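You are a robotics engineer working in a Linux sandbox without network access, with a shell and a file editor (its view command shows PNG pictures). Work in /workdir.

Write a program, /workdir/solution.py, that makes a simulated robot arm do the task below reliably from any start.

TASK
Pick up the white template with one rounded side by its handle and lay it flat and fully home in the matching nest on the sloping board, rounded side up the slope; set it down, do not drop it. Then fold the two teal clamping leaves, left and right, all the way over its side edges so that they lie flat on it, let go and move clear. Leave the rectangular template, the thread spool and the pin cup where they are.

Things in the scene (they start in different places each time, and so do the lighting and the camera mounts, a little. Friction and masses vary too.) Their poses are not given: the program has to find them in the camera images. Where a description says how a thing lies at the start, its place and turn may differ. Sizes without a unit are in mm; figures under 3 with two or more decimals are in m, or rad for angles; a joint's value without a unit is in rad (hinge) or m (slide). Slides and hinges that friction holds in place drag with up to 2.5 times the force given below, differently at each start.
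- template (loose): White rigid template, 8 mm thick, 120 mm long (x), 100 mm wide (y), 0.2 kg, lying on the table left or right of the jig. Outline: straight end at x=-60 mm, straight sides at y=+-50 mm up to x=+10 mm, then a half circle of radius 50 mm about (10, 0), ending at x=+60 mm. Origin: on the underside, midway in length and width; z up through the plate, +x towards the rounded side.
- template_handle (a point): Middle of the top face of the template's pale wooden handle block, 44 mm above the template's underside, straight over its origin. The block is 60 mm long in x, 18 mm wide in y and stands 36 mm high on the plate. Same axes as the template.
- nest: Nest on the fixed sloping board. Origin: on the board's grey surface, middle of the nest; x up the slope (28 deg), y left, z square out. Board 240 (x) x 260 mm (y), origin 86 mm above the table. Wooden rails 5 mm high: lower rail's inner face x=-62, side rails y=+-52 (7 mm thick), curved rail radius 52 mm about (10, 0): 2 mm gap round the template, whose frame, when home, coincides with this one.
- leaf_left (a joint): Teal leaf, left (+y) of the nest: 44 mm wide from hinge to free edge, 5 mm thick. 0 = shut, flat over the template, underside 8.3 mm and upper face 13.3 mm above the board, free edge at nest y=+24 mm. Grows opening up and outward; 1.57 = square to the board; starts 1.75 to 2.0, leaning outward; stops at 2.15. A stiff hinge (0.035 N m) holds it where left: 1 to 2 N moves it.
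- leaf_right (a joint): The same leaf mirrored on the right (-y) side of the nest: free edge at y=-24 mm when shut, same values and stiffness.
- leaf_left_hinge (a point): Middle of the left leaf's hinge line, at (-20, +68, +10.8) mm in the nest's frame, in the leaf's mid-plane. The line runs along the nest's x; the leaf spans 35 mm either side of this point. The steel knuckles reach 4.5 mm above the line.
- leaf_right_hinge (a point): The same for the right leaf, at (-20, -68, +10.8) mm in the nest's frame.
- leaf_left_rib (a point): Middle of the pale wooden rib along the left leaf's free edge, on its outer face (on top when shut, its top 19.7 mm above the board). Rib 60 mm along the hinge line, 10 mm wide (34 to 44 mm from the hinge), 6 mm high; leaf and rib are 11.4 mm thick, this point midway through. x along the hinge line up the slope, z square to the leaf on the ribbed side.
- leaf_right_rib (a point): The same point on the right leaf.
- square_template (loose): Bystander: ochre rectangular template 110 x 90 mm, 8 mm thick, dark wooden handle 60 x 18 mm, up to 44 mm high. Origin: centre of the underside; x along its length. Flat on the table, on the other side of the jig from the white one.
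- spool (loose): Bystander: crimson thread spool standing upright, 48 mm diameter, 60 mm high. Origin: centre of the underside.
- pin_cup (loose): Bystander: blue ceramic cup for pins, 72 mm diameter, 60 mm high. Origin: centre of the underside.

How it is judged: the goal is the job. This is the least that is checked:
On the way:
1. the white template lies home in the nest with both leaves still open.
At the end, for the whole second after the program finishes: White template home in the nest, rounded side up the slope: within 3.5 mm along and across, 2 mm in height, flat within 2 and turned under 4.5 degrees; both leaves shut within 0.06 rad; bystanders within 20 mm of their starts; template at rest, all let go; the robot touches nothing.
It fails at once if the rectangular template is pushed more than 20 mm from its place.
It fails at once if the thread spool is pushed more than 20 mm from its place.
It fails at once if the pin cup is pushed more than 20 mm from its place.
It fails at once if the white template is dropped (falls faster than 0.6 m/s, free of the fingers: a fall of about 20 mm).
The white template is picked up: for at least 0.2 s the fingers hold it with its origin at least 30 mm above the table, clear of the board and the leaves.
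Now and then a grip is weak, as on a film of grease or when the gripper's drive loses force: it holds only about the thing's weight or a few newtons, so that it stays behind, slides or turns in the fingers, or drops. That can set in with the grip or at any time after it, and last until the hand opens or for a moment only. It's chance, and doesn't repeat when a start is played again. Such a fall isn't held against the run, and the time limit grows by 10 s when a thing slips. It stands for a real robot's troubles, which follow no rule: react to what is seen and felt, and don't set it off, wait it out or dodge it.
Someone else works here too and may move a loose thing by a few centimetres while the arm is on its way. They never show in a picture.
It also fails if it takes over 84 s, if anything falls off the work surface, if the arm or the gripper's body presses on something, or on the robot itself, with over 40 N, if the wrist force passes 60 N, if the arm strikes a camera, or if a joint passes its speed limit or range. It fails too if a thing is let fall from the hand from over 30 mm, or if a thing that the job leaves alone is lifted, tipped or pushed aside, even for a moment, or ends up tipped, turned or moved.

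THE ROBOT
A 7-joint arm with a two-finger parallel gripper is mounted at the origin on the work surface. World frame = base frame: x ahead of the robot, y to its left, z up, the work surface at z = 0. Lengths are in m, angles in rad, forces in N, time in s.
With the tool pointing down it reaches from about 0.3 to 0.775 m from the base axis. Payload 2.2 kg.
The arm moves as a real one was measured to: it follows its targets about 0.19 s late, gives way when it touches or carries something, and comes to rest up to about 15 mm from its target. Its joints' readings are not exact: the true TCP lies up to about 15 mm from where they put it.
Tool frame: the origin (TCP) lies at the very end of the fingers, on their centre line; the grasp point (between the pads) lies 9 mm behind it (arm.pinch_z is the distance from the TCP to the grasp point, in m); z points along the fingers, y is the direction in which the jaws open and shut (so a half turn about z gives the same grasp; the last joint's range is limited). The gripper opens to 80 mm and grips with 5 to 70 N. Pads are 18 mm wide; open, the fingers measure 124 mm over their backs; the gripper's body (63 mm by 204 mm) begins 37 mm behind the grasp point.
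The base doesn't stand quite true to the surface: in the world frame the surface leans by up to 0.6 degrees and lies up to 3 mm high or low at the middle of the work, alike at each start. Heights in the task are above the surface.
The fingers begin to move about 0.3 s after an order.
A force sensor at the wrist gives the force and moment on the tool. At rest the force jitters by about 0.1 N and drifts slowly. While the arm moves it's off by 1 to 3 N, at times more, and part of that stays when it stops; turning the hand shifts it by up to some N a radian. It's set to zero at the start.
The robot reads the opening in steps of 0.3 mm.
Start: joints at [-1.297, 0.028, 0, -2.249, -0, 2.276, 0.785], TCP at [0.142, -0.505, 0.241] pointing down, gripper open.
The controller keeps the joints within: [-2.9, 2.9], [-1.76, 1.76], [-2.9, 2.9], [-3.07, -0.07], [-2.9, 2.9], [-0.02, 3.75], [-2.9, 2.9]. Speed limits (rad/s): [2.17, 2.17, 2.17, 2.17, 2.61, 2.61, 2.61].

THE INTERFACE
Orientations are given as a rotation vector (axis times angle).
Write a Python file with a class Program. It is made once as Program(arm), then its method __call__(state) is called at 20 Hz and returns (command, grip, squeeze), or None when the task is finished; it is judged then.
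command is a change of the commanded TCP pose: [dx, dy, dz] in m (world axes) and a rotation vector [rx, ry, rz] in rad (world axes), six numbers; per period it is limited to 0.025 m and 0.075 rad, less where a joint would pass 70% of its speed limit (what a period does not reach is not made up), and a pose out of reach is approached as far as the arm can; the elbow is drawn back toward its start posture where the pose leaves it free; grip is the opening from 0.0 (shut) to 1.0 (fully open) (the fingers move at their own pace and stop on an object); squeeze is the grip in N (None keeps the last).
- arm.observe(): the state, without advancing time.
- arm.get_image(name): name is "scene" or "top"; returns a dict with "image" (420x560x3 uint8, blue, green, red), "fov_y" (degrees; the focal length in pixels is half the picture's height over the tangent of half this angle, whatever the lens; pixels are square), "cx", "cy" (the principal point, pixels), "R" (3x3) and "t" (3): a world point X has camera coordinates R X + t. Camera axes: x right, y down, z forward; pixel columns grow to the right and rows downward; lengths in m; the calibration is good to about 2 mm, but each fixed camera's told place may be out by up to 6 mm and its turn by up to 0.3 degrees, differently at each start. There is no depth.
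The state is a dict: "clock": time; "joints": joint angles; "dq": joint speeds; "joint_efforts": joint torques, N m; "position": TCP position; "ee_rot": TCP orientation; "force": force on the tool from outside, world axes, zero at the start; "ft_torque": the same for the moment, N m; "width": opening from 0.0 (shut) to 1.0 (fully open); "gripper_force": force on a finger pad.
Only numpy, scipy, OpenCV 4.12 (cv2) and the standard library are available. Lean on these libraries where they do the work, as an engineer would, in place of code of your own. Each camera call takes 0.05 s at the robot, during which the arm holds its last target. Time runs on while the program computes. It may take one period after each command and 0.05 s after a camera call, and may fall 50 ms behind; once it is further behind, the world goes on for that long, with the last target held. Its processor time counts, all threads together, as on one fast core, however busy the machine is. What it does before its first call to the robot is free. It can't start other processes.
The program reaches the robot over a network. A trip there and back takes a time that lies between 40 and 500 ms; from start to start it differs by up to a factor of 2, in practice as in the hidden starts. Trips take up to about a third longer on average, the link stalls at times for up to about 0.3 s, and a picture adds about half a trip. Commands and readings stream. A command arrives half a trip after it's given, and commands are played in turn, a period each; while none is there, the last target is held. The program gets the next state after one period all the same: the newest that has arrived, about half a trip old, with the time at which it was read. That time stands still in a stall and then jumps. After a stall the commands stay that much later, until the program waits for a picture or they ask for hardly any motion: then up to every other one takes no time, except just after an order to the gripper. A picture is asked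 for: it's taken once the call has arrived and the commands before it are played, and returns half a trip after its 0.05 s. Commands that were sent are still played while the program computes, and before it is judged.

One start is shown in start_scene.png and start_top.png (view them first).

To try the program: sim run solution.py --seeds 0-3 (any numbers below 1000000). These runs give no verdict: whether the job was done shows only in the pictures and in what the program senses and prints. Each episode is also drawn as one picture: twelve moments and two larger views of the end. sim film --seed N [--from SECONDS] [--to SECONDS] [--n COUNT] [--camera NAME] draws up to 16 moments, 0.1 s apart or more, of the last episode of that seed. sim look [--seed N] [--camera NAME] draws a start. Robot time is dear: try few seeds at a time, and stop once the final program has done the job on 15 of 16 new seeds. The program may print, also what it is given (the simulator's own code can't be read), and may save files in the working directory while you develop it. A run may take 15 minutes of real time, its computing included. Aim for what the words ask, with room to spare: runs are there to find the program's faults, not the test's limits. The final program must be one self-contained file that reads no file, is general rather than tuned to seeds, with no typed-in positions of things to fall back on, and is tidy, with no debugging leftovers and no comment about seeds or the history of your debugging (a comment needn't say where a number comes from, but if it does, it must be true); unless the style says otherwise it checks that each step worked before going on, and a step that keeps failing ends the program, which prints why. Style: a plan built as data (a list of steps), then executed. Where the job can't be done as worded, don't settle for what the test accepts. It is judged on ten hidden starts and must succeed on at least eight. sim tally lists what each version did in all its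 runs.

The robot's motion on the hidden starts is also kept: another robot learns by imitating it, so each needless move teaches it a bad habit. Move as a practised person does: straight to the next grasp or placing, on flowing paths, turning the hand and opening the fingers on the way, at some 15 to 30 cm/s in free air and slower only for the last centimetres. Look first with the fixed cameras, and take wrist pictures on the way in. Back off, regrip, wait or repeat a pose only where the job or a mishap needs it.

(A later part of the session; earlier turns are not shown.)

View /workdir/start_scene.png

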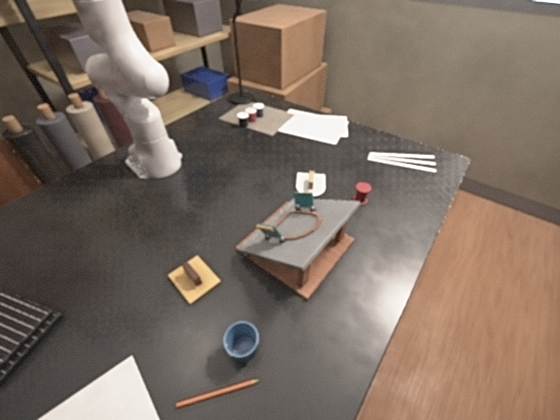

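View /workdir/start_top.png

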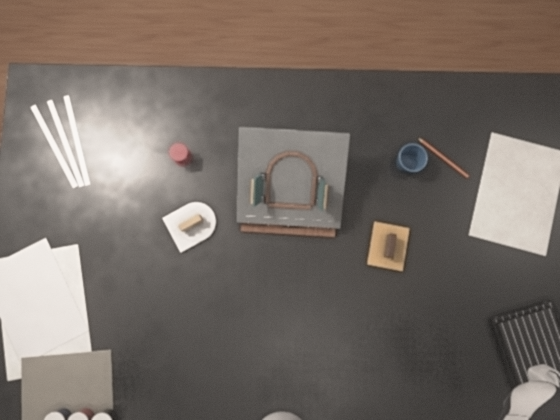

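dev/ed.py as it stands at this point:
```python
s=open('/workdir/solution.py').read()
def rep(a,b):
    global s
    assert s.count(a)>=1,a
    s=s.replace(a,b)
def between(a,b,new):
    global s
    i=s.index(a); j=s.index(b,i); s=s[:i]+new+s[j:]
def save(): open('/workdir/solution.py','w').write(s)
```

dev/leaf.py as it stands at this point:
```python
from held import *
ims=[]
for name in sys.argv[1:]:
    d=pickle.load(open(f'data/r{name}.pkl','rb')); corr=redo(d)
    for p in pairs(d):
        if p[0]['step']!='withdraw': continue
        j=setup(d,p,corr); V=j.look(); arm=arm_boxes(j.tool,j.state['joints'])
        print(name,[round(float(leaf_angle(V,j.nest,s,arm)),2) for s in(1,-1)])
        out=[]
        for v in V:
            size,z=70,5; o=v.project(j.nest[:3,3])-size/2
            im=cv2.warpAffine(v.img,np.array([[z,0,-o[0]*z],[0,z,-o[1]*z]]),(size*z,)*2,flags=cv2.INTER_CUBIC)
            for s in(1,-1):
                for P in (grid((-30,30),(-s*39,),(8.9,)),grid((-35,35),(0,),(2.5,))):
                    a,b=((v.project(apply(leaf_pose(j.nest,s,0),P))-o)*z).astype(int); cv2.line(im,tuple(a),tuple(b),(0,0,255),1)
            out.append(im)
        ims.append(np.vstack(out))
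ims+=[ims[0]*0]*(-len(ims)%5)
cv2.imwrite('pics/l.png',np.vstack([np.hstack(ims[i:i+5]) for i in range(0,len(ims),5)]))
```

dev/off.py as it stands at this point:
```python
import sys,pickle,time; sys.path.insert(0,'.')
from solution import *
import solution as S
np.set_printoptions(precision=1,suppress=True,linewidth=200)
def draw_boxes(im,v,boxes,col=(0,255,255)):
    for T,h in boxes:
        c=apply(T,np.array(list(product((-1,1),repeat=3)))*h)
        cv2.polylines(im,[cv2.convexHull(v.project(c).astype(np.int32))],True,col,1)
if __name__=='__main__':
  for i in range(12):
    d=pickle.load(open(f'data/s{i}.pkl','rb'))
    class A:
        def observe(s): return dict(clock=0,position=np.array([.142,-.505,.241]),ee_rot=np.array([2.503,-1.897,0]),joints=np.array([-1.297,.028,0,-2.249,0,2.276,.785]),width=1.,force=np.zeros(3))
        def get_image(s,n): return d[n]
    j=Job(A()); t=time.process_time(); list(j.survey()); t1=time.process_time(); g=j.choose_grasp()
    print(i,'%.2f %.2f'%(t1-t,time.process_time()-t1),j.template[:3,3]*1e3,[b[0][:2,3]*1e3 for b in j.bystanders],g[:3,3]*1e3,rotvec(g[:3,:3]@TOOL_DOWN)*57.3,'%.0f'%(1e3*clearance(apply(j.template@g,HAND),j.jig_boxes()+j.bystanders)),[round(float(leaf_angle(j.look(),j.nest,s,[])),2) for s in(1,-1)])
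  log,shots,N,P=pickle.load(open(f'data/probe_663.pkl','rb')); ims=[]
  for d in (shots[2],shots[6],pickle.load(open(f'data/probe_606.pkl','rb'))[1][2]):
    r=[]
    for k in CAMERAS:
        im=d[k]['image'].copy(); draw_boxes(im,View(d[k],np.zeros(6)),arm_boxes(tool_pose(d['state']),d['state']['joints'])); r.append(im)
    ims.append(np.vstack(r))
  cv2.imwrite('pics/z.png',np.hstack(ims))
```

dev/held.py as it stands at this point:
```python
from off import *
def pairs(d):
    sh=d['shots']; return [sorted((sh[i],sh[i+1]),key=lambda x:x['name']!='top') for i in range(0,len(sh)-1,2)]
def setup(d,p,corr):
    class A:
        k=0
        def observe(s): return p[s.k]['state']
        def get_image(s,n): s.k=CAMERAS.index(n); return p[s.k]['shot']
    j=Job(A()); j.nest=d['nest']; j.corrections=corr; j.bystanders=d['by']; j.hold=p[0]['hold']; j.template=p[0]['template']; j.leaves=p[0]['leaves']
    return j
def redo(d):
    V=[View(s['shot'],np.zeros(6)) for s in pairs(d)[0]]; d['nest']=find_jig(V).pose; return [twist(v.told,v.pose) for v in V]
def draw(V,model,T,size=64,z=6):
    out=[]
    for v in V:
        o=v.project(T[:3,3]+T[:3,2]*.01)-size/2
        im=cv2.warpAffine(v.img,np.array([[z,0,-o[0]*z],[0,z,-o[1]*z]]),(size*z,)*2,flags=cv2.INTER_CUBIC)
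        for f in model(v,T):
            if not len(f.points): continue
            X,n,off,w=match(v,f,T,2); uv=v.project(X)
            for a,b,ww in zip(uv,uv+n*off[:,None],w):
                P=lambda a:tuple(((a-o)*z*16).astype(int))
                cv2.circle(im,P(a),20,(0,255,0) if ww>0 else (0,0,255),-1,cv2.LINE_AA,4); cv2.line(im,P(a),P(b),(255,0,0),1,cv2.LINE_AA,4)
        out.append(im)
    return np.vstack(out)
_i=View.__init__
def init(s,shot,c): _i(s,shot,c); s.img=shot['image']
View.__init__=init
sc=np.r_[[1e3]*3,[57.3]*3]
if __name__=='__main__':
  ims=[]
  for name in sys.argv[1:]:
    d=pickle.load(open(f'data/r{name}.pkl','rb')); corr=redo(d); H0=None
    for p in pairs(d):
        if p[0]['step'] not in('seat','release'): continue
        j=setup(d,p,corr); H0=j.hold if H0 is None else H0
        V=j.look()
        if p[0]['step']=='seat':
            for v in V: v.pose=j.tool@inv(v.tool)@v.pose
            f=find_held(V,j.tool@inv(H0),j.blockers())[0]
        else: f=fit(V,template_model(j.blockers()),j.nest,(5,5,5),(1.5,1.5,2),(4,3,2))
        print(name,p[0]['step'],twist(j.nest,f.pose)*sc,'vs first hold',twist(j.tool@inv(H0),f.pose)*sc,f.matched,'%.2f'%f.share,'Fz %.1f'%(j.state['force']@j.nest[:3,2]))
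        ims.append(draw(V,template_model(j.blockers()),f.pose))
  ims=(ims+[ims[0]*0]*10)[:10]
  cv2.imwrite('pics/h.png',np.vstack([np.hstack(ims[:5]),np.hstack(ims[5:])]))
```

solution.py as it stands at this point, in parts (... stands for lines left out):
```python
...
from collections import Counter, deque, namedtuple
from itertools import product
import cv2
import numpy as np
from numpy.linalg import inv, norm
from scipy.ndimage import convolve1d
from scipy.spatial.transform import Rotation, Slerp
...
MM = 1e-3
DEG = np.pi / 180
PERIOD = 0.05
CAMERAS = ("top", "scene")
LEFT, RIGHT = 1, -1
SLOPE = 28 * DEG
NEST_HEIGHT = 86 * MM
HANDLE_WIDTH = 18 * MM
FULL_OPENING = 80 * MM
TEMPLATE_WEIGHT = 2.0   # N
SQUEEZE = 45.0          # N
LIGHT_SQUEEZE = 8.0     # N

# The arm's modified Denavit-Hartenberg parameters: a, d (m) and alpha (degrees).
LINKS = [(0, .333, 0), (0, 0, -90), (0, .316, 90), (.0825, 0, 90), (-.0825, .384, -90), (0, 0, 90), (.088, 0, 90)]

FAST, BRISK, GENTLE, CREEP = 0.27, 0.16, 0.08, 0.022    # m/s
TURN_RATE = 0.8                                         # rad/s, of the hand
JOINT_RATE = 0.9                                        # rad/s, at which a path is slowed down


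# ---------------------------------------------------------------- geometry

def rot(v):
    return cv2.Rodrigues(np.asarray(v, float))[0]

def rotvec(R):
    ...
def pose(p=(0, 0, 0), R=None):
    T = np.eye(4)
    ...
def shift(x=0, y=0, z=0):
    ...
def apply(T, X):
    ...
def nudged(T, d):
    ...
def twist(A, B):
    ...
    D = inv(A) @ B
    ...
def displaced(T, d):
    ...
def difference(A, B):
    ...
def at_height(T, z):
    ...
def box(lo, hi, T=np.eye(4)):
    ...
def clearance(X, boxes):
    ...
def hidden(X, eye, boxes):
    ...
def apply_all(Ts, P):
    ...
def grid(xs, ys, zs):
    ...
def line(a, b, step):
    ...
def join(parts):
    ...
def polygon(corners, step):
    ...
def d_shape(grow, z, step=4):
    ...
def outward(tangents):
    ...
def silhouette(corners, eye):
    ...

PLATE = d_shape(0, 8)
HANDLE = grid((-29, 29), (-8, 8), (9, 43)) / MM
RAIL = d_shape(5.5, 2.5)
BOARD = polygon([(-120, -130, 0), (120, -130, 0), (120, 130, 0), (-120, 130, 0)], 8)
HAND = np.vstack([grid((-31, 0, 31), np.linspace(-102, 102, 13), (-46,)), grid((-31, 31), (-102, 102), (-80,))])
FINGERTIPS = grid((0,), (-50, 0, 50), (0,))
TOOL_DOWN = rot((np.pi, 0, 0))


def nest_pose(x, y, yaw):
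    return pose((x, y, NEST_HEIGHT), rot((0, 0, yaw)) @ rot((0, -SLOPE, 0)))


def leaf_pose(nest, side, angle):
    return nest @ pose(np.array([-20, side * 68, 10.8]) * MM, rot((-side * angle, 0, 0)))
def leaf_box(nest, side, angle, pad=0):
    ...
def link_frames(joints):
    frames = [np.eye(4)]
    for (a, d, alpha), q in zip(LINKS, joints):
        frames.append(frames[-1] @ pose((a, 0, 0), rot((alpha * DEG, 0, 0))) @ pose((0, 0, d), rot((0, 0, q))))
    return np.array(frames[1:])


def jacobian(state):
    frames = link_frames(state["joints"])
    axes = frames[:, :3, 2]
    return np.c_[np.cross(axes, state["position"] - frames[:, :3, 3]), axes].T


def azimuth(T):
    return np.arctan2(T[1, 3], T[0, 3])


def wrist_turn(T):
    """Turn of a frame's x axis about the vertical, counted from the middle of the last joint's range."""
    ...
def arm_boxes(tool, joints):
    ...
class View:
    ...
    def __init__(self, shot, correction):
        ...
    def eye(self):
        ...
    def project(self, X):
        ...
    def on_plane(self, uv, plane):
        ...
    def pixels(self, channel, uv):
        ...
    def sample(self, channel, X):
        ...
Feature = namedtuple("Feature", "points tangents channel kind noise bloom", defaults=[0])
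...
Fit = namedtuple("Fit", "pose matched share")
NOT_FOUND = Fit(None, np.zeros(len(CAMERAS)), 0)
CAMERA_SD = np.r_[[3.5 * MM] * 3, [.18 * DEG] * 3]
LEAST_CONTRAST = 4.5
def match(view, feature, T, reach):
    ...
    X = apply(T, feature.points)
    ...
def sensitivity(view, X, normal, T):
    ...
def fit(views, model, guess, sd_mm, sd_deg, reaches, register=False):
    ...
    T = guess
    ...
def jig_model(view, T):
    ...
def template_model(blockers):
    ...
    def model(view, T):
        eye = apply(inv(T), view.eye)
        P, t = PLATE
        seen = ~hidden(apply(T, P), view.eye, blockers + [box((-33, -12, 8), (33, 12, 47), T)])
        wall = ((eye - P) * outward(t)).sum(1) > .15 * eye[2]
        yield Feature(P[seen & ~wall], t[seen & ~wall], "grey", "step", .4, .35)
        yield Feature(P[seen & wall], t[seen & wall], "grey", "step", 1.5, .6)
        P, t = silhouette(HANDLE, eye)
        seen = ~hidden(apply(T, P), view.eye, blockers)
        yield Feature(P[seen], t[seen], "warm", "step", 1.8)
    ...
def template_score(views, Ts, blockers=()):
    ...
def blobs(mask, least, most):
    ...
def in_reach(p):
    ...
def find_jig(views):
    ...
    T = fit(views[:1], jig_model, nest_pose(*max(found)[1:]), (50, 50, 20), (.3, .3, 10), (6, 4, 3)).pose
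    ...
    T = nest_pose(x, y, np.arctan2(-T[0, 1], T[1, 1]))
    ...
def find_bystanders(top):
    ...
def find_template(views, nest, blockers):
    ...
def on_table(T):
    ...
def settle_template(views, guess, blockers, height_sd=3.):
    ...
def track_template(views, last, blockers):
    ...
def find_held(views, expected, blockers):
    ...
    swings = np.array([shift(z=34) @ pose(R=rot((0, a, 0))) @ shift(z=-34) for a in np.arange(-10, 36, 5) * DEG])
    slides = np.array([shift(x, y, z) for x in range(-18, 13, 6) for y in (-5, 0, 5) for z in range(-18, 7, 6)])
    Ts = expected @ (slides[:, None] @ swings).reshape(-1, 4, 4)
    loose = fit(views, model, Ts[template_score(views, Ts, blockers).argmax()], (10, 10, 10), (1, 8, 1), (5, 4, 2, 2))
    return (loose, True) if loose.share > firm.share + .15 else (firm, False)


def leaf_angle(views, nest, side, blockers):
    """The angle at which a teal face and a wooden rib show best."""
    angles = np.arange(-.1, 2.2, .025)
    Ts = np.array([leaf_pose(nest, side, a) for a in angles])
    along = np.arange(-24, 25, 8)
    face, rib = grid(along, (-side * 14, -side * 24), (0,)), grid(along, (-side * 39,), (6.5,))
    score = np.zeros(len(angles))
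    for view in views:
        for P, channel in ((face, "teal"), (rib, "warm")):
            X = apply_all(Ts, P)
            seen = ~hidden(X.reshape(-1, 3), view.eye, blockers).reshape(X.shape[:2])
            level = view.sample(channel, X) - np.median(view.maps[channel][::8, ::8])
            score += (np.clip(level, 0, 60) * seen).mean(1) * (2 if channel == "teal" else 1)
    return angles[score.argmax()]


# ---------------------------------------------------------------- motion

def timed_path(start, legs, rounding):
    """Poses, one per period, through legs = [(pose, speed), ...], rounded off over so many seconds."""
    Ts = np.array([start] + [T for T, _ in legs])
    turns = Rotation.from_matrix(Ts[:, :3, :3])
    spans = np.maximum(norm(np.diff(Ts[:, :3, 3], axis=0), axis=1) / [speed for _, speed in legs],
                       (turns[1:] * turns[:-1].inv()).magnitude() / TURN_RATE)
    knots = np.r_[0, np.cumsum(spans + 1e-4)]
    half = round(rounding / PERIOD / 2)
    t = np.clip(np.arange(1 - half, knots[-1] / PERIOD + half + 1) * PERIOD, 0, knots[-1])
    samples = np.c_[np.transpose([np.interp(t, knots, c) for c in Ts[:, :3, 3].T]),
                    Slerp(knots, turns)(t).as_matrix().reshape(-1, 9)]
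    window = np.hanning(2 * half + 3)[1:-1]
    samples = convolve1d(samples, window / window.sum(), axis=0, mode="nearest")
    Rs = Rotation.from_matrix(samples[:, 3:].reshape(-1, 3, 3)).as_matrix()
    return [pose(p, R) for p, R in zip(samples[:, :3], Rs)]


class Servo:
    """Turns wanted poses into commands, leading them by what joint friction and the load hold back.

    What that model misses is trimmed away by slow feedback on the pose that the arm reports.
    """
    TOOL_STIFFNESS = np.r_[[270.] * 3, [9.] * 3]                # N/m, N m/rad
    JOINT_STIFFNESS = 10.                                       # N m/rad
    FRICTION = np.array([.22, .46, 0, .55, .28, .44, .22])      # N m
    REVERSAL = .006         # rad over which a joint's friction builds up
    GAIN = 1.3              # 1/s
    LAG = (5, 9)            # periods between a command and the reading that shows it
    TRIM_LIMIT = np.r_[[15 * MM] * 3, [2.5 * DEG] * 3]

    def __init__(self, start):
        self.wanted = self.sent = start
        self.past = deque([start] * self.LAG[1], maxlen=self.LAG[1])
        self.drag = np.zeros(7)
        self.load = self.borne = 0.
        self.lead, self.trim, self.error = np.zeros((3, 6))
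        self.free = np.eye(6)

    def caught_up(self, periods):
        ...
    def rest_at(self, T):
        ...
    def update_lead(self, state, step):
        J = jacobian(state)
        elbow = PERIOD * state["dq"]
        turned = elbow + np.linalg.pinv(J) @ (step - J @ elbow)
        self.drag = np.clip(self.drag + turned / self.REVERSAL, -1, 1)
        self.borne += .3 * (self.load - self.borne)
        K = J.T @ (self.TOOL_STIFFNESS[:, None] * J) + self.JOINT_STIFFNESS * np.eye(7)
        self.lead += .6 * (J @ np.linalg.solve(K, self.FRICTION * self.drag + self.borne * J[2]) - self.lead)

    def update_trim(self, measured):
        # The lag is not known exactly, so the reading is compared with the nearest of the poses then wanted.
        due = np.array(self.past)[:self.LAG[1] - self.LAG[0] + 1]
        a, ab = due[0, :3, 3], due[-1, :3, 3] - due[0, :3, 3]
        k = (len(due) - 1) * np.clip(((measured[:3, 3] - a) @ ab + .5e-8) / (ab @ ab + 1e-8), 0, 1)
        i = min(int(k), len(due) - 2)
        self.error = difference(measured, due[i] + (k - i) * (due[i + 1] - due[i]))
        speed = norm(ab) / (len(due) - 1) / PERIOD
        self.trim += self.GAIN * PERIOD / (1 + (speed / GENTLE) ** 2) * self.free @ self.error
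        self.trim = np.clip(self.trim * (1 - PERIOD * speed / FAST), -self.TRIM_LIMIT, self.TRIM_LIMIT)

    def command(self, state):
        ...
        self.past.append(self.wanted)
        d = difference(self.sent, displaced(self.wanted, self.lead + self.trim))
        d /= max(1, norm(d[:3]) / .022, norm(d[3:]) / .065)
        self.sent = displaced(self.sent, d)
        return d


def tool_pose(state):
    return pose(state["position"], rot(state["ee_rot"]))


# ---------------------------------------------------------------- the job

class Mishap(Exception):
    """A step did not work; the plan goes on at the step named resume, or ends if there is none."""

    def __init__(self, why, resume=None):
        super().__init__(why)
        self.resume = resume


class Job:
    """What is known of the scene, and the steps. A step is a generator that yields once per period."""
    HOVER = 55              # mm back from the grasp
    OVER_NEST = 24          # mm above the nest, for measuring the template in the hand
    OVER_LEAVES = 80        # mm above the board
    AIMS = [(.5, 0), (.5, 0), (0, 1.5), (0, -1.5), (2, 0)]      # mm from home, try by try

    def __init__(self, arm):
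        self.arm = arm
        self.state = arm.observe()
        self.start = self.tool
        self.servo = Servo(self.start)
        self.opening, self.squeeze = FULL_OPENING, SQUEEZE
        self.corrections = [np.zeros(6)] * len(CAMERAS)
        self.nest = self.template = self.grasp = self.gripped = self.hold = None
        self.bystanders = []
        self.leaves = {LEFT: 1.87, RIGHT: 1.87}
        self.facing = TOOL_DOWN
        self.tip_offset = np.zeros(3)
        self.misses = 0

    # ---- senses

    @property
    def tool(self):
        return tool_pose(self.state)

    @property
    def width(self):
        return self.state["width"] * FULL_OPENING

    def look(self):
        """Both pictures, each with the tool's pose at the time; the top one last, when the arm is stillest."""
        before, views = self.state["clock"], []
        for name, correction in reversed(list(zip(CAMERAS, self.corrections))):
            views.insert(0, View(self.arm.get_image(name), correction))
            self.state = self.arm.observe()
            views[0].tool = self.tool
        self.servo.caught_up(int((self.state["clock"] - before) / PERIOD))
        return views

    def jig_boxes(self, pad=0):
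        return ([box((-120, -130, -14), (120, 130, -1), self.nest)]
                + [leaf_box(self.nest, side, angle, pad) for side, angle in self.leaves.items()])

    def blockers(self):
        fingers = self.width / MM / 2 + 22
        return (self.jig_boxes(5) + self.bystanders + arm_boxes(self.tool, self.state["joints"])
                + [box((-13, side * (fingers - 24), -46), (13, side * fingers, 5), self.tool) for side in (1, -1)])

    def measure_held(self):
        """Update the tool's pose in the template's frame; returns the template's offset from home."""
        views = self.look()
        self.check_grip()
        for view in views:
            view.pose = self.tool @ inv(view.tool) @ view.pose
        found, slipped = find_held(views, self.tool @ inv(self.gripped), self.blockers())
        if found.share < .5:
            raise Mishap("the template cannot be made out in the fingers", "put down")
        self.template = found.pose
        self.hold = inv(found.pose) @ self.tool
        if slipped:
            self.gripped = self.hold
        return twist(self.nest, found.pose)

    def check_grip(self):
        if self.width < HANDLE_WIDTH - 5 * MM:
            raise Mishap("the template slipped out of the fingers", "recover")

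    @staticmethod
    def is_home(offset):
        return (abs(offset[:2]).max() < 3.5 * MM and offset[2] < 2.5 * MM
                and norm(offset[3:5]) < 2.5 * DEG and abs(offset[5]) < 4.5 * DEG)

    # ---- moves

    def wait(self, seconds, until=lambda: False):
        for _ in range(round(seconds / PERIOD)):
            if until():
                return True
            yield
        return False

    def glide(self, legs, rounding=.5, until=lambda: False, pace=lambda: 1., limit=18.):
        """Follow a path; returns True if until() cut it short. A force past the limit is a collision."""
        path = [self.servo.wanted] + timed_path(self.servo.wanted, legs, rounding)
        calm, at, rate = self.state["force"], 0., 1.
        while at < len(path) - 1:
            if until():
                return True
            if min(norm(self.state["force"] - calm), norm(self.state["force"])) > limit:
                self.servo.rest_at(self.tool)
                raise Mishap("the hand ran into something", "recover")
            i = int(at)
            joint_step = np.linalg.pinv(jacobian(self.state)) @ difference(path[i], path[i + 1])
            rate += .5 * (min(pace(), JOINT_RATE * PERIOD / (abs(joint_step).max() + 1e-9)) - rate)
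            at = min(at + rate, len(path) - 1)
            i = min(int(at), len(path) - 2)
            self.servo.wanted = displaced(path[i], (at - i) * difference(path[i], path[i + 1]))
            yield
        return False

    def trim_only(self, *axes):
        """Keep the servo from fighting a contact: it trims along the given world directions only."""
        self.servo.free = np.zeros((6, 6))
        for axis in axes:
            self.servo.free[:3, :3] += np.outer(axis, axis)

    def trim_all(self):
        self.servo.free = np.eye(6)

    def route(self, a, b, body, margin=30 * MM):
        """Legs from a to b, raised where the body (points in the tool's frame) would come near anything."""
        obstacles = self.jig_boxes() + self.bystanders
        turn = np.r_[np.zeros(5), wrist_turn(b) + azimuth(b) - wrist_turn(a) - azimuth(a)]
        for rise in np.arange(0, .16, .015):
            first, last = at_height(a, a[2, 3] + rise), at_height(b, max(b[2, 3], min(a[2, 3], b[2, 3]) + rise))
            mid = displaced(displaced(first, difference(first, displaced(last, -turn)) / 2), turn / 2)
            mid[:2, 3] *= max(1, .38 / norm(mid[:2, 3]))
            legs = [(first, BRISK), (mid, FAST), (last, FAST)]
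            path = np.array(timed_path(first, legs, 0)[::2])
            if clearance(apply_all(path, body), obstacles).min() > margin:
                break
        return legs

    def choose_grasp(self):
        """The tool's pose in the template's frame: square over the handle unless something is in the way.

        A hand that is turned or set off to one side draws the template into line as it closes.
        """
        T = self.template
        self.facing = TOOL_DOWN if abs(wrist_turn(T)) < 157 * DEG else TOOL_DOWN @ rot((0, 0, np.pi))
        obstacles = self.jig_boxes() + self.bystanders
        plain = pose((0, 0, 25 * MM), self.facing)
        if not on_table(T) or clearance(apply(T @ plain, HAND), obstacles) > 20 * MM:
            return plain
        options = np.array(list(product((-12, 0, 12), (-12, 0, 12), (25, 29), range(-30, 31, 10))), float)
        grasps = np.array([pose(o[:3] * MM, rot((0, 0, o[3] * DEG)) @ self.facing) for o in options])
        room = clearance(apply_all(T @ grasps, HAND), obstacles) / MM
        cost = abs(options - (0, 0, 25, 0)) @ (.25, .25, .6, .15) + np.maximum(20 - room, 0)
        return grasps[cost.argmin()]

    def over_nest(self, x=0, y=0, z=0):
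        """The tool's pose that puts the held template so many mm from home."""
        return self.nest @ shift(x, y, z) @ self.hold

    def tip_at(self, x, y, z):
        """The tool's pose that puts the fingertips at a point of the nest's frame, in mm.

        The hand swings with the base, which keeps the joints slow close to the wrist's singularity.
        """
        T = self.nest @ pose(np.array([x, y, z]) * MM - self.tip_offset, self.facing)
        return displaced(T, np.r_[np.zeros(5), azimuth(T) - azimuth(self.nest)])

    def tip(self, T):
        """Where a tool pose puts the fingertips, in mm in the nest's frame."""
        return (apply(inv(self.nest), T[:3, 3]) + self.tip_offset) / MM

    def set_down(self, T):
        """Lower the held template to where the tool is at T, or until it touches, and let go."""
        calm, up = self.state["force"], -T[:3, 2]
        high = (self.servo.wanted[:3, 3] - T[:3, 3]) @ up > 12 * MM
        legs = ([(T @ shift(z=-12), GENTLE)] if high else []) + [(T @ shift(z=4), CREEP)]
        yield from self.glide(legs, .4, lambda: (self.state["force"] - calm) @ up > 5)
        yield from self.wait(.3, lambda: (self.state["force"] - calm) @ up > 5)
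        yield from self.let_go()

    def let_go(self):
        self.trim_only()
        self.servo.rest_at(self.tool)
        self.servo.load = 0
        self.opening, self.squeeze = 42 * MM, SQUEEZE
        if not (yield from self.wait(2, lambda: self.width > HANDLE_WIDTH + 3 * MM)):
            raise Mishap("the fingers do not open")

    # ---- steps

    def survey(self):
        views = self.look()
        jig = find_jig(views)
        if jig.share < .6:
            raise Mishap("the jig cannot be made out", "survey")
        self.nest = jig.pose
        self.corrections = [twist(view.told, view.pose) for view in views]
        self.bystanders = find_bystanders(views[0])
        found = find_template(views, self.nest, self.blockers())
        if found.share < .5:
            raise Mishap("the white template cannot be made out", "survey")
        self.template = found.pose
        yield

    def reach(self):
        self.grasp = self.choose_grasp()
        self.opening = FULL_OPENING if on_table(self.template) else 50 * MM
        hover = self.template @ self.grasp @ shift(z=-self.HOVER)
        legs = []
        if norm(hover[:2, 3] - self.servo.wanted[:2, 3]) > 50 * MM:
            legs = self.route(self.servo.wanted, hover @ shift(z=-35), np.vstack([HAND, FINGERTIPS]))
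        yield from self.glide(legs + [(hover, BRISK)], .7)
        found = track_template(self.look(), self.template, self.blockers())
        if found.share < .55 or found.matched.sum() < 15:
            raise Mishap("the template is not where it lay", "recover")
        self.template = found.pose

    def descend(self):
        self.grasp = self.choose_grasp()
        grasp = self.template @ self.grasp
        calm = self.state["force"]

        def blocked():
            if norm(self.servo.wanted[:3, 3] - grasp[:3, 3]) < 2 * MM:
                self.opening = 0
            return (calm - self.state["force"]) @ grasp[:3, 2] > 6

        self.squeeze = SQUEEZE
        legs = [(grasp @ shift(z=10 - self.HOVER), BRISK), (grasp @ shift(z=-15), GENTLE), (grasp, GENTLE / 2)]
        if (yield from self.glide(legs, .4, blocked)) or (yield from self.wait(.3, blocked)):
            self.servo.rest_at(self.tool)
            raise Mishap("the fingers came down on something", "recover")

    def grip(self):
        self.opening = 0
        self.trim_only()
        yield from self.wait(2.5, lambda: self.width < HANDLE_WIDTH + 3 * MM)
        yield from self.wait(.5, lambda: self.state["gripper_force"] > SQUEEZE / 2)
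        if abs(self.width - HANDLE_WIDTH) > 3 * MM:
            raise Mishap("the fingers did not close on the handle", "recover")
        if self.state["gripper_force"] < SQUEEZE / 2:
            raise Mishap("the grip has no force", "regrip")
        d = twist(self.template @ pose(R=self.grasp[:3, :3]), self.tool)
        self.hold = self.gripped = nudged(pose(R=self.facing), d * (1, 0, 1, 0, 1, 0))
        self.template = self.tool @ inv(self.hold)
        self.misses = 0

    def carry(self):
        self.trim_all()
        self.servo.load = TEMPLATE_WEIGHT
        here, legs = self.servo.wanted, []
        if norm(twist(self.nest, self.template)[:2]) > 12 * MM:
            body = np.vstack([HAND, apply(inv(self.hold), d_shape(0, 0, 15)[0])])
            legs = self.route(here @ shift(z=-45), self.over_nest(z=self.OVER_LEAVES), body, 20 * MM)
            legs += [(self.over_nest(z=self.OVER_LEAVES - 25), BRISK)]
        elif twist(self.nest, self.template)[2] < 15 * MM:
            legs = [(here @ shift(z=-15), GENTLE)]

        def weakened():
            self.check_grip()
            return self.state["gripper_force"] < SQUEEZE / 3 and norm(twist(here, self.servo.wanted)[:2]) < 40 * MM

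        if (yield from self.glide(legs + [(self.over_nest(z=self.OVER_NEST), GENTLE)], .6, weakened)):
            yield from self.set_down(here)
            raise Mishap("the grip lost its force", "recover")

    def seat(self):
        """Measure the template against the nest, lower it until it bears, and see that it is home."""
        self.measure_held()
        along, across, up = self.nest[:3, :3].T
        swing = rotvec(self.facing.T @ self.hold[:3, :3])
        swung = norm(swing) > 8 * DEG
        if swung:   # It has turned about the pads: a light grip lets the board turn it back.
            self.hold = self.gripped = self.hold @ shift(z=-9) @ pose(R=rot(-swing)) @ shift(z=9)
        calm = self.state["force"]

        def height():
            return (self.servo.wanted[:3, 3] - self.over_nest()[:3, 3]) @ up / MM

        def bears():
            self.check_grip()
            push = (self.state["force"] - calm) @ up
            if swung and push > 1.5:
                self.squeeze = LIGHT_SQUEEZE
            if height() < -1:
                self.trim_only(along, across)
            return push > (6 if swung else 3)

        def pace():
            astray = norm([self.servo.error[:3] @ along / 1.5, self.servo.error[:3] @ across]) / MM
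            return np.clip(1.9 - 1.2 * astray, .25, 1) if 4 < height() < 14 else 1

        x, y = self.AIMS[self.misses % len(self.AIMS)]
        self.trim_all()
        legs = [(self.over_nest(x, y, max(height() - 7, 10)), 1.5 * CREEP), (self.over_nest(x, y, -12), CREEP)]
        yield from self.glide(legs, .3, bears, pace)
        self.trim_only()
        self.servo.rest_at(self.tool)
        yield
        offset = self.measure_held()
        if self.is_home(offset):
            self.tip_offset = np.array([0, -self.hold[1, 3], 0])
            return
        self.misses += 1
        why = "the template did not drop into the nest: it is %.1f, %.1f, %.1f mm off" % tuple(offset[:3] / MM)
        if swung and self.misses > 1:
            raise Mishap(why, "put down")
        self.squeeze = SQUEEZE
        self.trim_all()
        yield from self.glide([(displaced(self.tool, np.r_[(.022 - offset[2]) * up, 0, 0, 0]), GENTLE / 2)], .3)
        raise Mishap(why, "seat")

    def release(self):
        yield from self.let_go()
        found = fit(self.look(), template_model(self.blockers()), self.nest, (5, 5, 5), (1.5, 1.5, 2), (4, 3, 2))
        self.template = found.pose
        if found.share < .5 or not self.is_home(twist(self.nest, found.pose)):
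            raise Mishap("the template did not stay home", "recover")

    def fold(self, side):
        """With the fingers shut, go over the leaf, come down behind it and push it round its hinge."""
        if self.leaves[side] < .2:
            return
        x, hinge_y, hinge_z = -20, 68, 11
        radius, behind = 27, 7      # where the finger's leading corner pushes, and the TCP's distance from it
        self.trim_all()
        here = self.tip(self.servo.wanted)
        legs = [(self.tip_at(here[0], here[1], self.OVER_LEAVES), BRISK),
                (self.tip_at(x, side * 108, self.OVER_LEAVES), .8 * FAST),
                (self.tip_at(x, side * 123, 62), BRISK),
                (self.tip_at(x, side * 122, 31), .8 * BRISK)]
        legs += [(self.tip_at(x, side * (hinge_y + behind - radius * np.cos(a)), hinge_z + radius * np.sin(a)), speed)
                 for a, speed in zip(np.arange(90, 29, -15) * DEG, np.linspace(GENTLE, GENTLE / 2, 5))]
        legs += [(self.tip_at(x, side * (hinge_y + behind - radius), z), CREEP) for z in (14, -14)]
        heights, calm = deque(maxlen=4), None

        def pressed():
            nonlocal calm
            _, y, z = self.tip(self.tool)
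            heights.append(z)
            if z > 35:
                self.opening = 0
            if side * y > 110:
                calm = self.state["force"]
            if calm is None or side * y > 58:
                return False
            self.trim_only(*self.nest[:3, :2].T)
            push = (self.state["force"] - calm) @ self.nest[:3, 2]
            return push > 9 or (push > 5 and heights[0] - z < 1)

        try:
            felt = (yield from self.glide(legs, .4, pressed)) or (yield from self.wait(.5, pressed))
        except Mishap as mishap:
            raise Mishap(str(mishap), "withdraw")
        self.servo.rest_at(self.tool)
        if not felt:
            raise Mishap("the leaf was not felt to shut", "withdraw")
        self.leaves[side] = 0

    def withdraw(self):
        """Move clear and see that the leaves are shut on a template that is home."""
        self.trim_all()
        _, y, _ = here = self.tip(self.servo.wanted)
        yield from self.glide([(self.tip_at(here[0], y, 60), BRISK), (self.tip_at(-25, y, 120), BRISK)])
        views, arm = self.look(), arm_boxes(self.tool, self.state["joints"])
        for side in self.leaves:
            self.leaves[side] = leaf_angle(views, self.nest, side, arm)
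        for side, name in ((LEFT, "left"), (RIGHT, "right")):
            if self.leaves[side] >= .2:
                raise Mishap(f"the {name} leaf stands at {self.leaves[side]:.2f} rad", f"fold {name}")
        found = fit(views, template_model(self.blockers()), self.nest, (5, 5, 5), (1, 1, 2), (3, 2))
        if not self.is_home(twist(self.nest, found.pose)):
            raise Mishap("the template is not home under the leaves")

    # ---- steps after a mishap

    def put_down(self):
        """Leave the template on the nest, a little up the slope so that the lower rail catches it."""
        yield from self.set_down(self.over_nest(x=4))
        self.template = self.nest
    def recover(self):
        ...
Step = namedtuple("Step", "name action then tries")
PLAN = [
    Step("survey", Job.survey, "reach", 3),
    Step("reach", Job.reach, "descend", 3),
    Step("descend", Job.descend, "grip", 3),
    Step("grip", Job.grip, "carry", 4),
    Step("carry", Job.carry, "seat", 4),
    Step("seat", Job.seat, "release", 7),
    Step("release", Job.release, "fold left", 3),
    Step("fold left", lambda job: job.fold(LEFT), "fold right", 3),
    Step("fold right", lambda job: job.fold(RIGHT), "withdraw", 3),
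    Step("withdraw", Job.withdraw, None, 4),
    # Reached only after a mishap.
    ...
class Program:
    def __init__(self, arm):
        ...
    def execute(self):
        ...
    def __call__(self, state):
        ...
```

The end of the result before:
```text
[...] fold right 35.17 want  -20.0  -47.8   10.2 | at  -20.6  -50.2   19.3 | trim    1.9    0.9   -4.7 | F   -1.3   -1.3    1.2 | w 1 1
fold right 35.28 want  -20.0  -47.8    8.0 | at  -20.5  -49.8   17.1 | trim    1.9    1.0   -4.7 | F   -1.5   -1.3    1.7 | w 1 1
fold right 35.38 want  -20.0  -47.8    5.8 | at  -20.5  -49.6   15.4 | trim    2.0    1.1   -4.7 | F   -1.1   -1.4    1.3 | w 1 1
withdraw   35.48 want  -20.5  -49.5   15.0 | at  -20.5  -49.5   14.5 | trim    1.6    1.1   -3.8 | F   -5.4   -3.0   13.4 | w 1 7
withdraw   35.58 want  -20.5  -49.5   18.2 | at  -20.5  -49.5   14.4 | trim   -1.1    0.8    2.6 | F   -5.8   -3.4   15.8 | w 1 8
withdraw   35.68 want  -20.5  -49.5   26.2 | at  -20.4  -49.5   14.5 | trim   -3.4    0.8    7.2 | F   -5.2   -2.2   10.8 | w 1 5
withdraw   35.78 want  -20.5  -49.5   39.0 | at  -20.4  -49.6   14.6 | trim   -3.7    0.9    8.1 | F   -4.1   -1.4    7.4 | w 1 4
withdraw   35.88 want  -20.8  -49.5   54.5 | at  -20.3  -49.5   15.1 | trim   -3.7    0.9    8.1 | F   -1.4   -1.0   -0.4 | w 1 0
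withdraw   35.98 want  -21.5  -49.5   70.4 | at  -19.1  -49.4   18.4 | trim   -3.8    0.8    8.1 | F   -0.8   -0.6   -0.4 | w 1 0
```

```bash
cd /workdir; python3 - <<'E'
import sys; sys.path.insert(0,'dev')
from ed import *
between("def jacobian(state):","def azimuth",'''def kinematics(joints):
    """The tool's pose and its Jacobian."""
    frames = link_frames(joints)
    tool, axes = frames[-1] @ FLANGE_TO_TOOL, frames[:, :3, 2]
    return tool, np.c_[np.cross(axes, tool[:3, 3] - frames[:, :3, 3]), axes].T


def joint_step(J, d):
    return J.T @ np.linalg.solve(J @ J.T + 1e-4 * np.eye(6), d)


def joints_for(T, joints, rounds=2):
    """Joint angles close to the given ones that put the tool at T."""
    for _ in range(rounds):
        tool, J = kinematics(joints)
        step = joint_step(J, difference(tool, T))
        joints = joints + step / max(1, abs(step).max() / .4)
    return joints


''')
rep("TOOL_DOWN = rot((np.pi, 0, 0))\n","TOOL_DOWN = rot((np.pi, 0, 0))\nFLANGE_TO_TOOL = pose((0, 0, .2192), rot((0, 0, -np.pi / 4)))\n")
rep("JOINT_RATE = 0.9                                        # rad/s, at which a path is slowed down",
"JOINT_RATE = 0.9                                        # rad/s, at which a path is slowed down\n"
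"# Square to the board and high above it, the arm is close to a singularity; a more upright hand is not.\nUPRIGHT = 15 * DEG")
rep('''    GAIN = 1.3              # 1/s''','''    GAIN = 1.5              # 1/s
    DIRECT = .25            # share of the error that is answered at once''')
rep("TRIM_LIMIT = np.r_[[15 * MM] * 3, [2.5 * DEG] * 3]","USUAL_TRIM = np.r_[[6 * MM] * 3, [1 * DEG] * 3]")
rep("self.lead, self.trim, self.error = np.zeros((3, 6))","self.lead, self.trim, self.direct, self.error = np.zeros((4, 6))\n        self.J = kinematics(state[\"joints\"])[1]")
rep('''    def __init__(self, start):
        self.wanted = self.sent = start
        self.past = deque([start] *''','''    def __init__(self, state):
        self.wanted = self.sent = tool_pose(state)
        self.past = deque([self.wanted] *''')
rep("Servo(self.start)","Servo(self.state)")
rep('''        J = jacobian(state)
        elbow = PERIOD * state["dq"]
        turned = elbow + np.linalg.pinv(J) @ (step - J @ elbow)''','''        J, elbow = self.J, PERIOD * state["dq"]
        elbow = elbow - np.linalg.pinv(kinematics(state["joints"])[1]) @ kinematics(state["joints"])[1] @ elbow
        turned = elbow + joint_step(J, step)''')
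rep('''        J, elbow = self.J, PERIOD * state["dq"]
        elbow = elbow - np.linalg.pinv(kinematics(state["joints"])[1]) @ kinematics(state["joints"])[1] @ elbow
        turned = elbow + joint_step(J, step)''','''        J, elbow = self.J, np.linalg.svd(kinematics(state["joints"])[1])[2][-1]
        turned = joint_step(J, step) + elbow * (elbow @ state["dq"]) * PERIOD''')
between("        self.trim += self.GAIN","def tool_pose",'''        error = self.free @ self.error / (1 + (speed / GENTLE) ** 2)
        stale = np.clip(self.trim, -self.USUAL_TRIM, self.USUAL_TRIM) * speed / FAST
        self.trim = np.clip(self.trim + PERIOD * (self.GAIN * error - stale), -6 * self.USUAL_TRIM, 6 * self.USUAL_TRIM)
        self.direct += .5 * (self.DIRECT * error - self.direct)

    def command(self, state):
        """The next command, kept within the arm's limits, as what it cannot follow would be lost."""
        self.J = kinematics(joints_for(self.sent, state["joints"]))[1]
        self.update_lead(state, difference(self.past[-1], self.wanted))
        self.update_trim(tool_pose(state))
        self.past.append(self.wanted)
        d = difference(self.sent, displaced(self.wanted, self.lead + self.trim + self.direct))
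        d /= max(1, norm(d[:3]) / .022, norm(d[3:]) / .065, abs(joint_step(self.J, d)).max() / (1.3 * JOINT_RATE * PERIOD))
        self.sent = displaced(self.sent, d)
        return d


''')
rep('''            joint_step = np.linalg.pinv(jacobian(self.state)) @ difference(path[i], path[i + 1])
            rate += .5 * (min(pace(), JOINT_RATE * PERIOD / (abs(joint_step).max() + 1e-9)) - rate)''','''            fastest = abs(joint_step(self.servo.J, difference(path[i], path[i + 1]))).max() / PERIOD
            rate += .5 * (min(pace(), JOINT_RATE / (fastest + 1e-9)) - rate)''')
rep('"grey", "step", .4, .35)','"grey", "step", .4, .1)')
rep('''        return (abs(offset[:2]).max() < 3.5 * MM and offset[2] < 2.5 * MM
                and norm(offset[3:5]) < 2.5 * DEG and abs(offset[5]) < 4.5 * DEG)''','''        """Between the rails, with no edge as high as their tops."""
        return (abs(offset[:2]).max() < 4.5 * MM and offset[2] < 2.8 * MM
                and offset[2] + 50 * MM * norm(offset[3:5]) < 4.2 * MM and abs(offset[5]) < 4.5 * DEG)''')
rep('''    def over_nest(self, x=0, y=0, z=0):
        """The tool's pose that puts the held template so many mm from home."""
        return self.nest @ shift(x, y, z) @ self.hold''','''    def over_nest(self, x=0, y=0, z=0, lean=0.):
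        """The tool's pose that puts the held template so many mm from home, leaning less than the board."""
        return self.nest @ shift(x, y, z) @ pose(R=rot((0, lean, 0))) @ self.hold''')
rep('''        The hand swings with the base, which keeps the joints slow close to the wrist's singularity.
''','''        The hand swings with the base, which keeps the joints slow.
''')
rep("- self.tip_offset, self.facing)","- self.tip_offset, rot((0, UPRIGHT, 0)) @ self.facing)")
rep('''self.over_nest(z=self.OVER_LEAVES), body, 20 * MM)
            legs += [(self.over_nest(z=self.OVER_LEAVES - 25), BRISK)]''','''self.over_nest(z=self.OVER_LEAVES, lean=UPRIGHT), body, 17 * MM)
            legs += [(self.over_nest(z=self.OVER_LEAVES - 25, lean=UPRIGHT / 2), BRISK)]''')
rep("OVER_NEST = 24 ","OVER_NEST = 30 ")
rep("OVER_LEAVES = 80 ","OVER_LEAVES = 82 ")
rep("AIMS = [(.5, 0), (.5, 0), (0, 1.5), (0, -1.5), (2, 0)] ","AIMS = [(-.3, 0), (-.3, 0), (0, 1.5), (0, -1.5), (1.5, 0)] ")
rep("np.clip(1.9 - 1.2 * astray, .25, 1) if 4 < height() < 14 else 1","np.clip(1.9 - 1.2 * astray, .12, 1) if 6.5 < height() < 13 else 1")
rep("legs = [(self.over_nest(x, y, max(height() - 7, 10)), 1.5 * CREEP), (self.over_nest(x, y, -12), CREEP)]",
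'''legs = [(self.over_nest(x, y, max(height() - 6, 16)), 2 * CREEP), (self.over_nest(x, y, 15), 1.5 * CREEP),
                (self.over_nest(x, y, -12), CREEP)]''')
rep('''        plain = pose((0, 0, 25 * MM), self.facing)
        if not on_table(T) or clearance(apply(T @ plain, HAND), obstacles) > 20 * MM:
            return plain
        options = np.array(list(product((-12, 0, 12), (-12, 0, 12), (25, 29), range(-30, 31, 10))), float)''','''        if not on_table(T):
            return pose((0, 0, 25 * MM), self.facing)
        z = 25 - .7 * T[2, 3] / MM      # the table's height is known better than the cameras see it
        options = np.array(list(product((-12, 0, 12), (-12, 0, 12), (z, z + 4), range(-30, 31, 10))))''')
rep("(0, 0, 25, 0)) @","(0, 0, z, 0)) @")
between("    def reach(self):","    def descend",'''    def reach(self):
        """Go to just short of the grasp and see whether the template still lies where it did."""
        self.grasp = self.choose_grasp()
        self.opening = FULL_OPENING if on_table(self.template) else 50 * MM
        hover, legs = self.viewpoint(self.template @ self.grasp @ shift(z=-self.HOVER)), []
        if norm(hover[:2, 3] - self.servo.wanted[:2, 3]) > 50 * MM:
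            legs = self.route(self.servo.wanted, hover @ shift(z=-35), np.vstack([HAND, FINGERTIPS]))
        yield from self.glide(legs + [(hover, BRISK)], .7)
        views, blockers = self.look(), self.blockers()
        if self.rim_in_sight(blockers) > .15:
            found = track_template(views, self.template, blockers)
            if found.share < .55:
                raise Mishap("the template is not where it lay", "recover")
            self.template = found.pose

''')
rep('''    def over_nest(''','''    def rim_in_sight(self, blockers):
        """The largest share of the template's rim that one camera can see."""
        rim = apply(self.template, PLATE[0][::2])
        return max(1 - hidden(rim, eye, blockers).mean() for eye in self.eyes)

    def viewpoint(self, hover):
        """The hover pose, drawn back toward the robot as far as is needed for a camera to see the template."""
        for back in range(0, 121, 30):
            T = shift(x=-back) @ hover
            joints = self.posture + (azimuth(T) - azimuth(self.start)) * np.eye(7)[0]
            if self.rim_in_sight(self.jig_boxes(5) + arm_boxes(T, joints_for(T, joints, 10))) > .45:
                return T
        return hover

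    def over_nest(''')
rep("        self.start = self.tool\n","        self.start, self.posture = self.tool, self.state[\"joints\"]\n")
rep("        self.bystanders = []\n","        self.eyes, self.bystanders = [], []\n")
rep("        self.bystanders = find_bystanders(views[0])","        self.eyes = [view.eye for view in views]\n        self.bystanders = find_bystanders(views[0])")
between("    def fold(self, side):","    # ---- steps after",'''    def lift_off(self, z):
        """Legs that take the fingertips up to z mm above the board; off a leaf, outward and away from its rib."""
        x, y, height = self.tip(self.servo.wanted)
        y += 10 * np.sign(y) * (abs(y) > 25)
        return [(self.tip_at(x, y, height + 12), GENTLE)] * int(abs(y) > 25) + [(self.tip_at(x, y, z), BRISK)]

    def fold(self, side):
        """With the fingers shut, go over the leaf, come down behind it and push it round its hinge."""
        if self.leaves[side] < self.SHUT:
            return
        x, hinge_y, hinge_z = -22, 68, 12
        radius, behind = 25, 12     # where the finger's leading corner pushes, and the TCP's distance from it
        self.trim_all()
        legs = self.lift_off(self.OVER_LEAVES) + [(self.tip_at(x, side * 108, self.OVER_LEAVES), .8 * FAST),
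                                                  (self.tip_at(x, side * 124, 62), BRISK),
                                                  (self.tip_at(x, side * 123, 32), .8 * BRISK)]
        legs += [(self.tip_at(x, side * (hinge_y + behind - radius * np.cos(a)), hinge_z + radius * np.sin(a)), speed)
                 for a, speed in zip(np.arange(90, 29, -15) * DEG, np.linspace(GENTLE, GENTLE / 2, 5))]
        legs += [(self.tip_at(x, side * (hinge_y + behind - radius), z), CREEP) for z in (14, -14)]
        heights, calm = deque(maxlen=4), None

        def pressed():
            nonlocal calm
            _, y, z = self.tip(self.tool)
            heights.append(z)
            if z > 35:
                self.opening = 0
            if side * y > 112:
                calm = self.state["force"]
                self.trim_only(self.nest[:3, 0])
            if calm is None or side * y > 68:
                return False
            push = (self.state["force"] - calm) @ self.nest[:3, 2]
            return push > 9 or (push > 6 and heights[0] - z < 1)

        try:
            felt = (yield from self.glide(legs, .4, pressed)) or (yield from self.wait(.5, pressed))
        except Mishap as mishap:
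            raise Mishap(str(mishap), "withdraw")
        self.servo.rest_at(self.tool)
        if not felt:
            raise Mishap("the leaf was not felt to shut", "withdraw")
        self.leaves[side] = 0

    def withdraw(self):
        """Move clear and see that the leaves are shut on a template that is home."""
        self.trim_all()
        clear = self.tip_at(-60, np.copysign(170, self.tip(self.tool)[1]), 120)
        yield from self.glide(self.lift_off(45 if max(self.leaves.values()) == 0 else self.OVER_LEAVES) + [(clear, FAST)])
        views, arm = self.look(), arm_boxes(self.tool, self.state["joints"])
        for side in self.leaves:
            self.leaves[side] = leaf_angle(views, self.nest, side, arm)
        for side, name in ((LEFT, "left"), (RIGHT, "right")):
            if self.leaves[side] >= self.SHUT:
                raise Mishap(f"the {name} leaf stands at {self.leaves[side]:.2f} rad", f"fold {name}")
        found = fit(views, template_model(self.blockers()), self.nest, (5, 5, 5), (1, 1, 2), (3, 2))
        if not self.is_home(twist(self.nest, found.pose)):
            raise Mishap("the template is not home under the leaves")

''')
rep("    AIMS =","    SHUT = .09              # rad: the least that the cameras can tell from a shut leaf\n    AIMS =")
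between("def leaf_angle","# ---------------------------------------------------------------- motion",'''def leaf_model(side, blockers):
    """The rib, and the leaf's end toward the top of the slope."""
    rib, end = line((-26, -side * 39, 6.2), (26, -side * 39, 6.2), 4), line((35, -8, 0), (35, 8, 0), 2)

    def model(view, T):
        for (P, t), *kind in ((rib, "warm", "ridge", .5), ((end[0] - (0, side * 23 * MM, 0), end[1]), "teal", "step", 1.)):
            seen = ~hidden(apply(T, P), view.eye, blockers)
            yield Feature(P[seen], t[seen], *kind)
    return model


def leaf_angle(views, nest, side, arm):
    """The angle at which a teal face and a wooden rib show best, refined by a fit."""
    blockers = arm + [box((-36, -15, 8), (36, 15, 51), nest)]
    angles = np.arange(0, 2.2, .05)
    Ts = np.array([leaf_pose(nest, side, a) for a in angles])
    along = np.arange(-24, 25, 8)
    face, rib = grid(along, (-side * 14, -side * 24), (0,)), grid(along, (-side * 39,), (6.5,))
    score = np.zeros(len(angles))
    for view in views:
        for P, channel, weight in ((face, "teal", 2), (rib, "warm", 1)):
            X = apply_all(Ts, P)
            seen = ~hidden(X.reshape(-1, 3), view.eye, arm).reshape(X.shape[:2])
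            level = view.sample(channel, X) - np.median(view.maps[channel][::8, ::8])
            score += weight * (np.clip(level, 0, 60) * seen).mean(1)
    T = fit(views, leaf_model(side, blockers), Ts[score.argmax()], (.3, .3, .3), (15, .05, .05), (3, 2, 2)).pose
    return -side * twist(nest, T)[3]


''')
save()
E
sed -i 's/j.leaves=p\[0\]/j.eyes=[]; j.leaves=p[0]/' dev/held.py
python3 dev/leaf.py 4906 4368 7070 6853; python3 dev/held.py 4906 4368 7070 6853 | cut -c1-60; python3 - <<'E'
s=open('/workdir/dev/off.py').read()
s=s.replace("[round(float(leaf","(j.viewpoint(j.template@g@shift(z=-55))-j.template@g@shift(z=-55))[0,3],[round(float(leaf").replace("[b[0][:2,3]*1e3 for b in j.bystanders]","len(j.bystanders)")
open('/workdir/dev/off.py','w').write(s)
E
python3 dev/off.py
```

```text
4906 [0.09, 0.33]
4906 [0.09, -0.03]
4368 [0.19, -0.0]
7070 [0.2, -0.02]
6853 [0.24, -0.02]
4906 seat [ 1.7 -2.  20.6 -0.7  0.2  0.4] vs first hold [ 0.
4906 seat [ 1.2  0.9  0.9  0.4 -0.2 -0.7] vs first hold [-1.
4906 release [-2.7  0.4  0.8 -1.   0.7 -0.1] vs first hold [
4906 seat [ 3.1  1.1 28.   0.1  0.4 -0.6] vs first hold [ 2.
4906 seat [ 0.5 -0.1  1.   0.1 -0.1  0.2] vs first hold [ 0.
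4906 release [-2.1 -0.5  1.6  0.1  0.7 -0.2] vs first hold [
4368 seat [ 7.9  3.  20.8 -0.   0.1 -0.1] vs first hold [ 6.
4368 seat [-1.5 -0.1  6.8  0.1 -0.3  0.2] vs first hold [ 5.
4368 seat [ 1.3  1.4 24.5 -0.1  0.   0. ] vs first hold [ 6.
4368 seat [-1.8 -0.9  0.   0.  -0.6  0.1] vs first hold [ 2.
4368 release [-2.4 -1.  -0.8 -1.2 -0.3  0.4] vs first hold [
7070 seat [ 3.8 -3.6 24.2 -0.1  0.2 -0.1] vs first hold [ 4.
7070 seat [ 0.2 -0.5  1.5 -0.1 -0.   0.1] vs first hold [ 1.
7070 release [-2.3  0.1  0.8 -0.1  0.7 -0.1] vs first hold [
6853 seat [ 2.7 -0.  28.3 -0.1  0.2 -0.2] vs first hold [ 1.
6853 seat [ 1.2  1.   1.7  0.2 -0.3  0.4] vs first hold [ 0.
6853 release [-1.5  1.7  2.2  0.7  0.2 -0.1] vs first hold [
0 0.10 0.01 [488.5 388.6   9.9] 2 [ 0.   0.  18.1] [-0.  0.  0.] 96 0.0 [1.92, 1.8]
1 0.10 0.01 [523.2 293.7   5.8] 2 [-12.   0.  21.] [ -0.   0. -30.] 19 -0.06 [1.91, 2.0]
2 0.11 0.01 [528.9 315.3   6.1] 2 [ 0.   0.  20.7] [-0.  0.  0.] 91 0.0 [1.88, 1.9]
3 0.11 0.01 [526.9 284.2   4.8] 2 [ 0.   0.  21.6] [-0.  0.  0.] 45 0.0 [1.86, 1.8]
4 0.10 0.01 [525.1 310.2   5. ] 2 [ 0.   0.  21.5] [-0.  0.  0.] 91 0.0 [1.94, 1.95]
5 0.12 0.01 [ 497.9 -348.7    0.8] 2 [ 0.   0.  24.4] [-0.  0.  0.] 32 0.0 [1.82, 1.92]
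6 0.11 0.00 [ 546.4 -351.2    5.5] 2 [ 0.   0.  21.1] [-0.  0.  0.] 20 0.0 [1.91, 1.94]
7 0.12 0.01 [515.2 358.    4.2] 2 [ 0.   0.  22.1] [-0.  0.  0.] 74 0.0 [2.07, 1.84]
8 0.13 0.01 [ 495.  -329.5    5.4] 2 [ 0.   0.  21.2] [-0.  0.  0.] 54 0.0 [1.99, 2.01]
9 0.10 0.00 [ 541.3 -279.5    0.4] 2 [ 0.   0.  24.8] [-0.  0.  0.] 28 0.0 [2.03, 1.87]
10 0.09 0.00 [468.9 307.4   5.2] 2 [ 0.   0.  21.4] [-0.  0.  0.] 76 0.0 [2.04, 1.86]
11 0.10 0.01 [ 470.2 -323.2    2.8] 2 [ 0.   0.  23.1] [-0.  0.  0.] 68 0.0 [1.96, 2.04]
```

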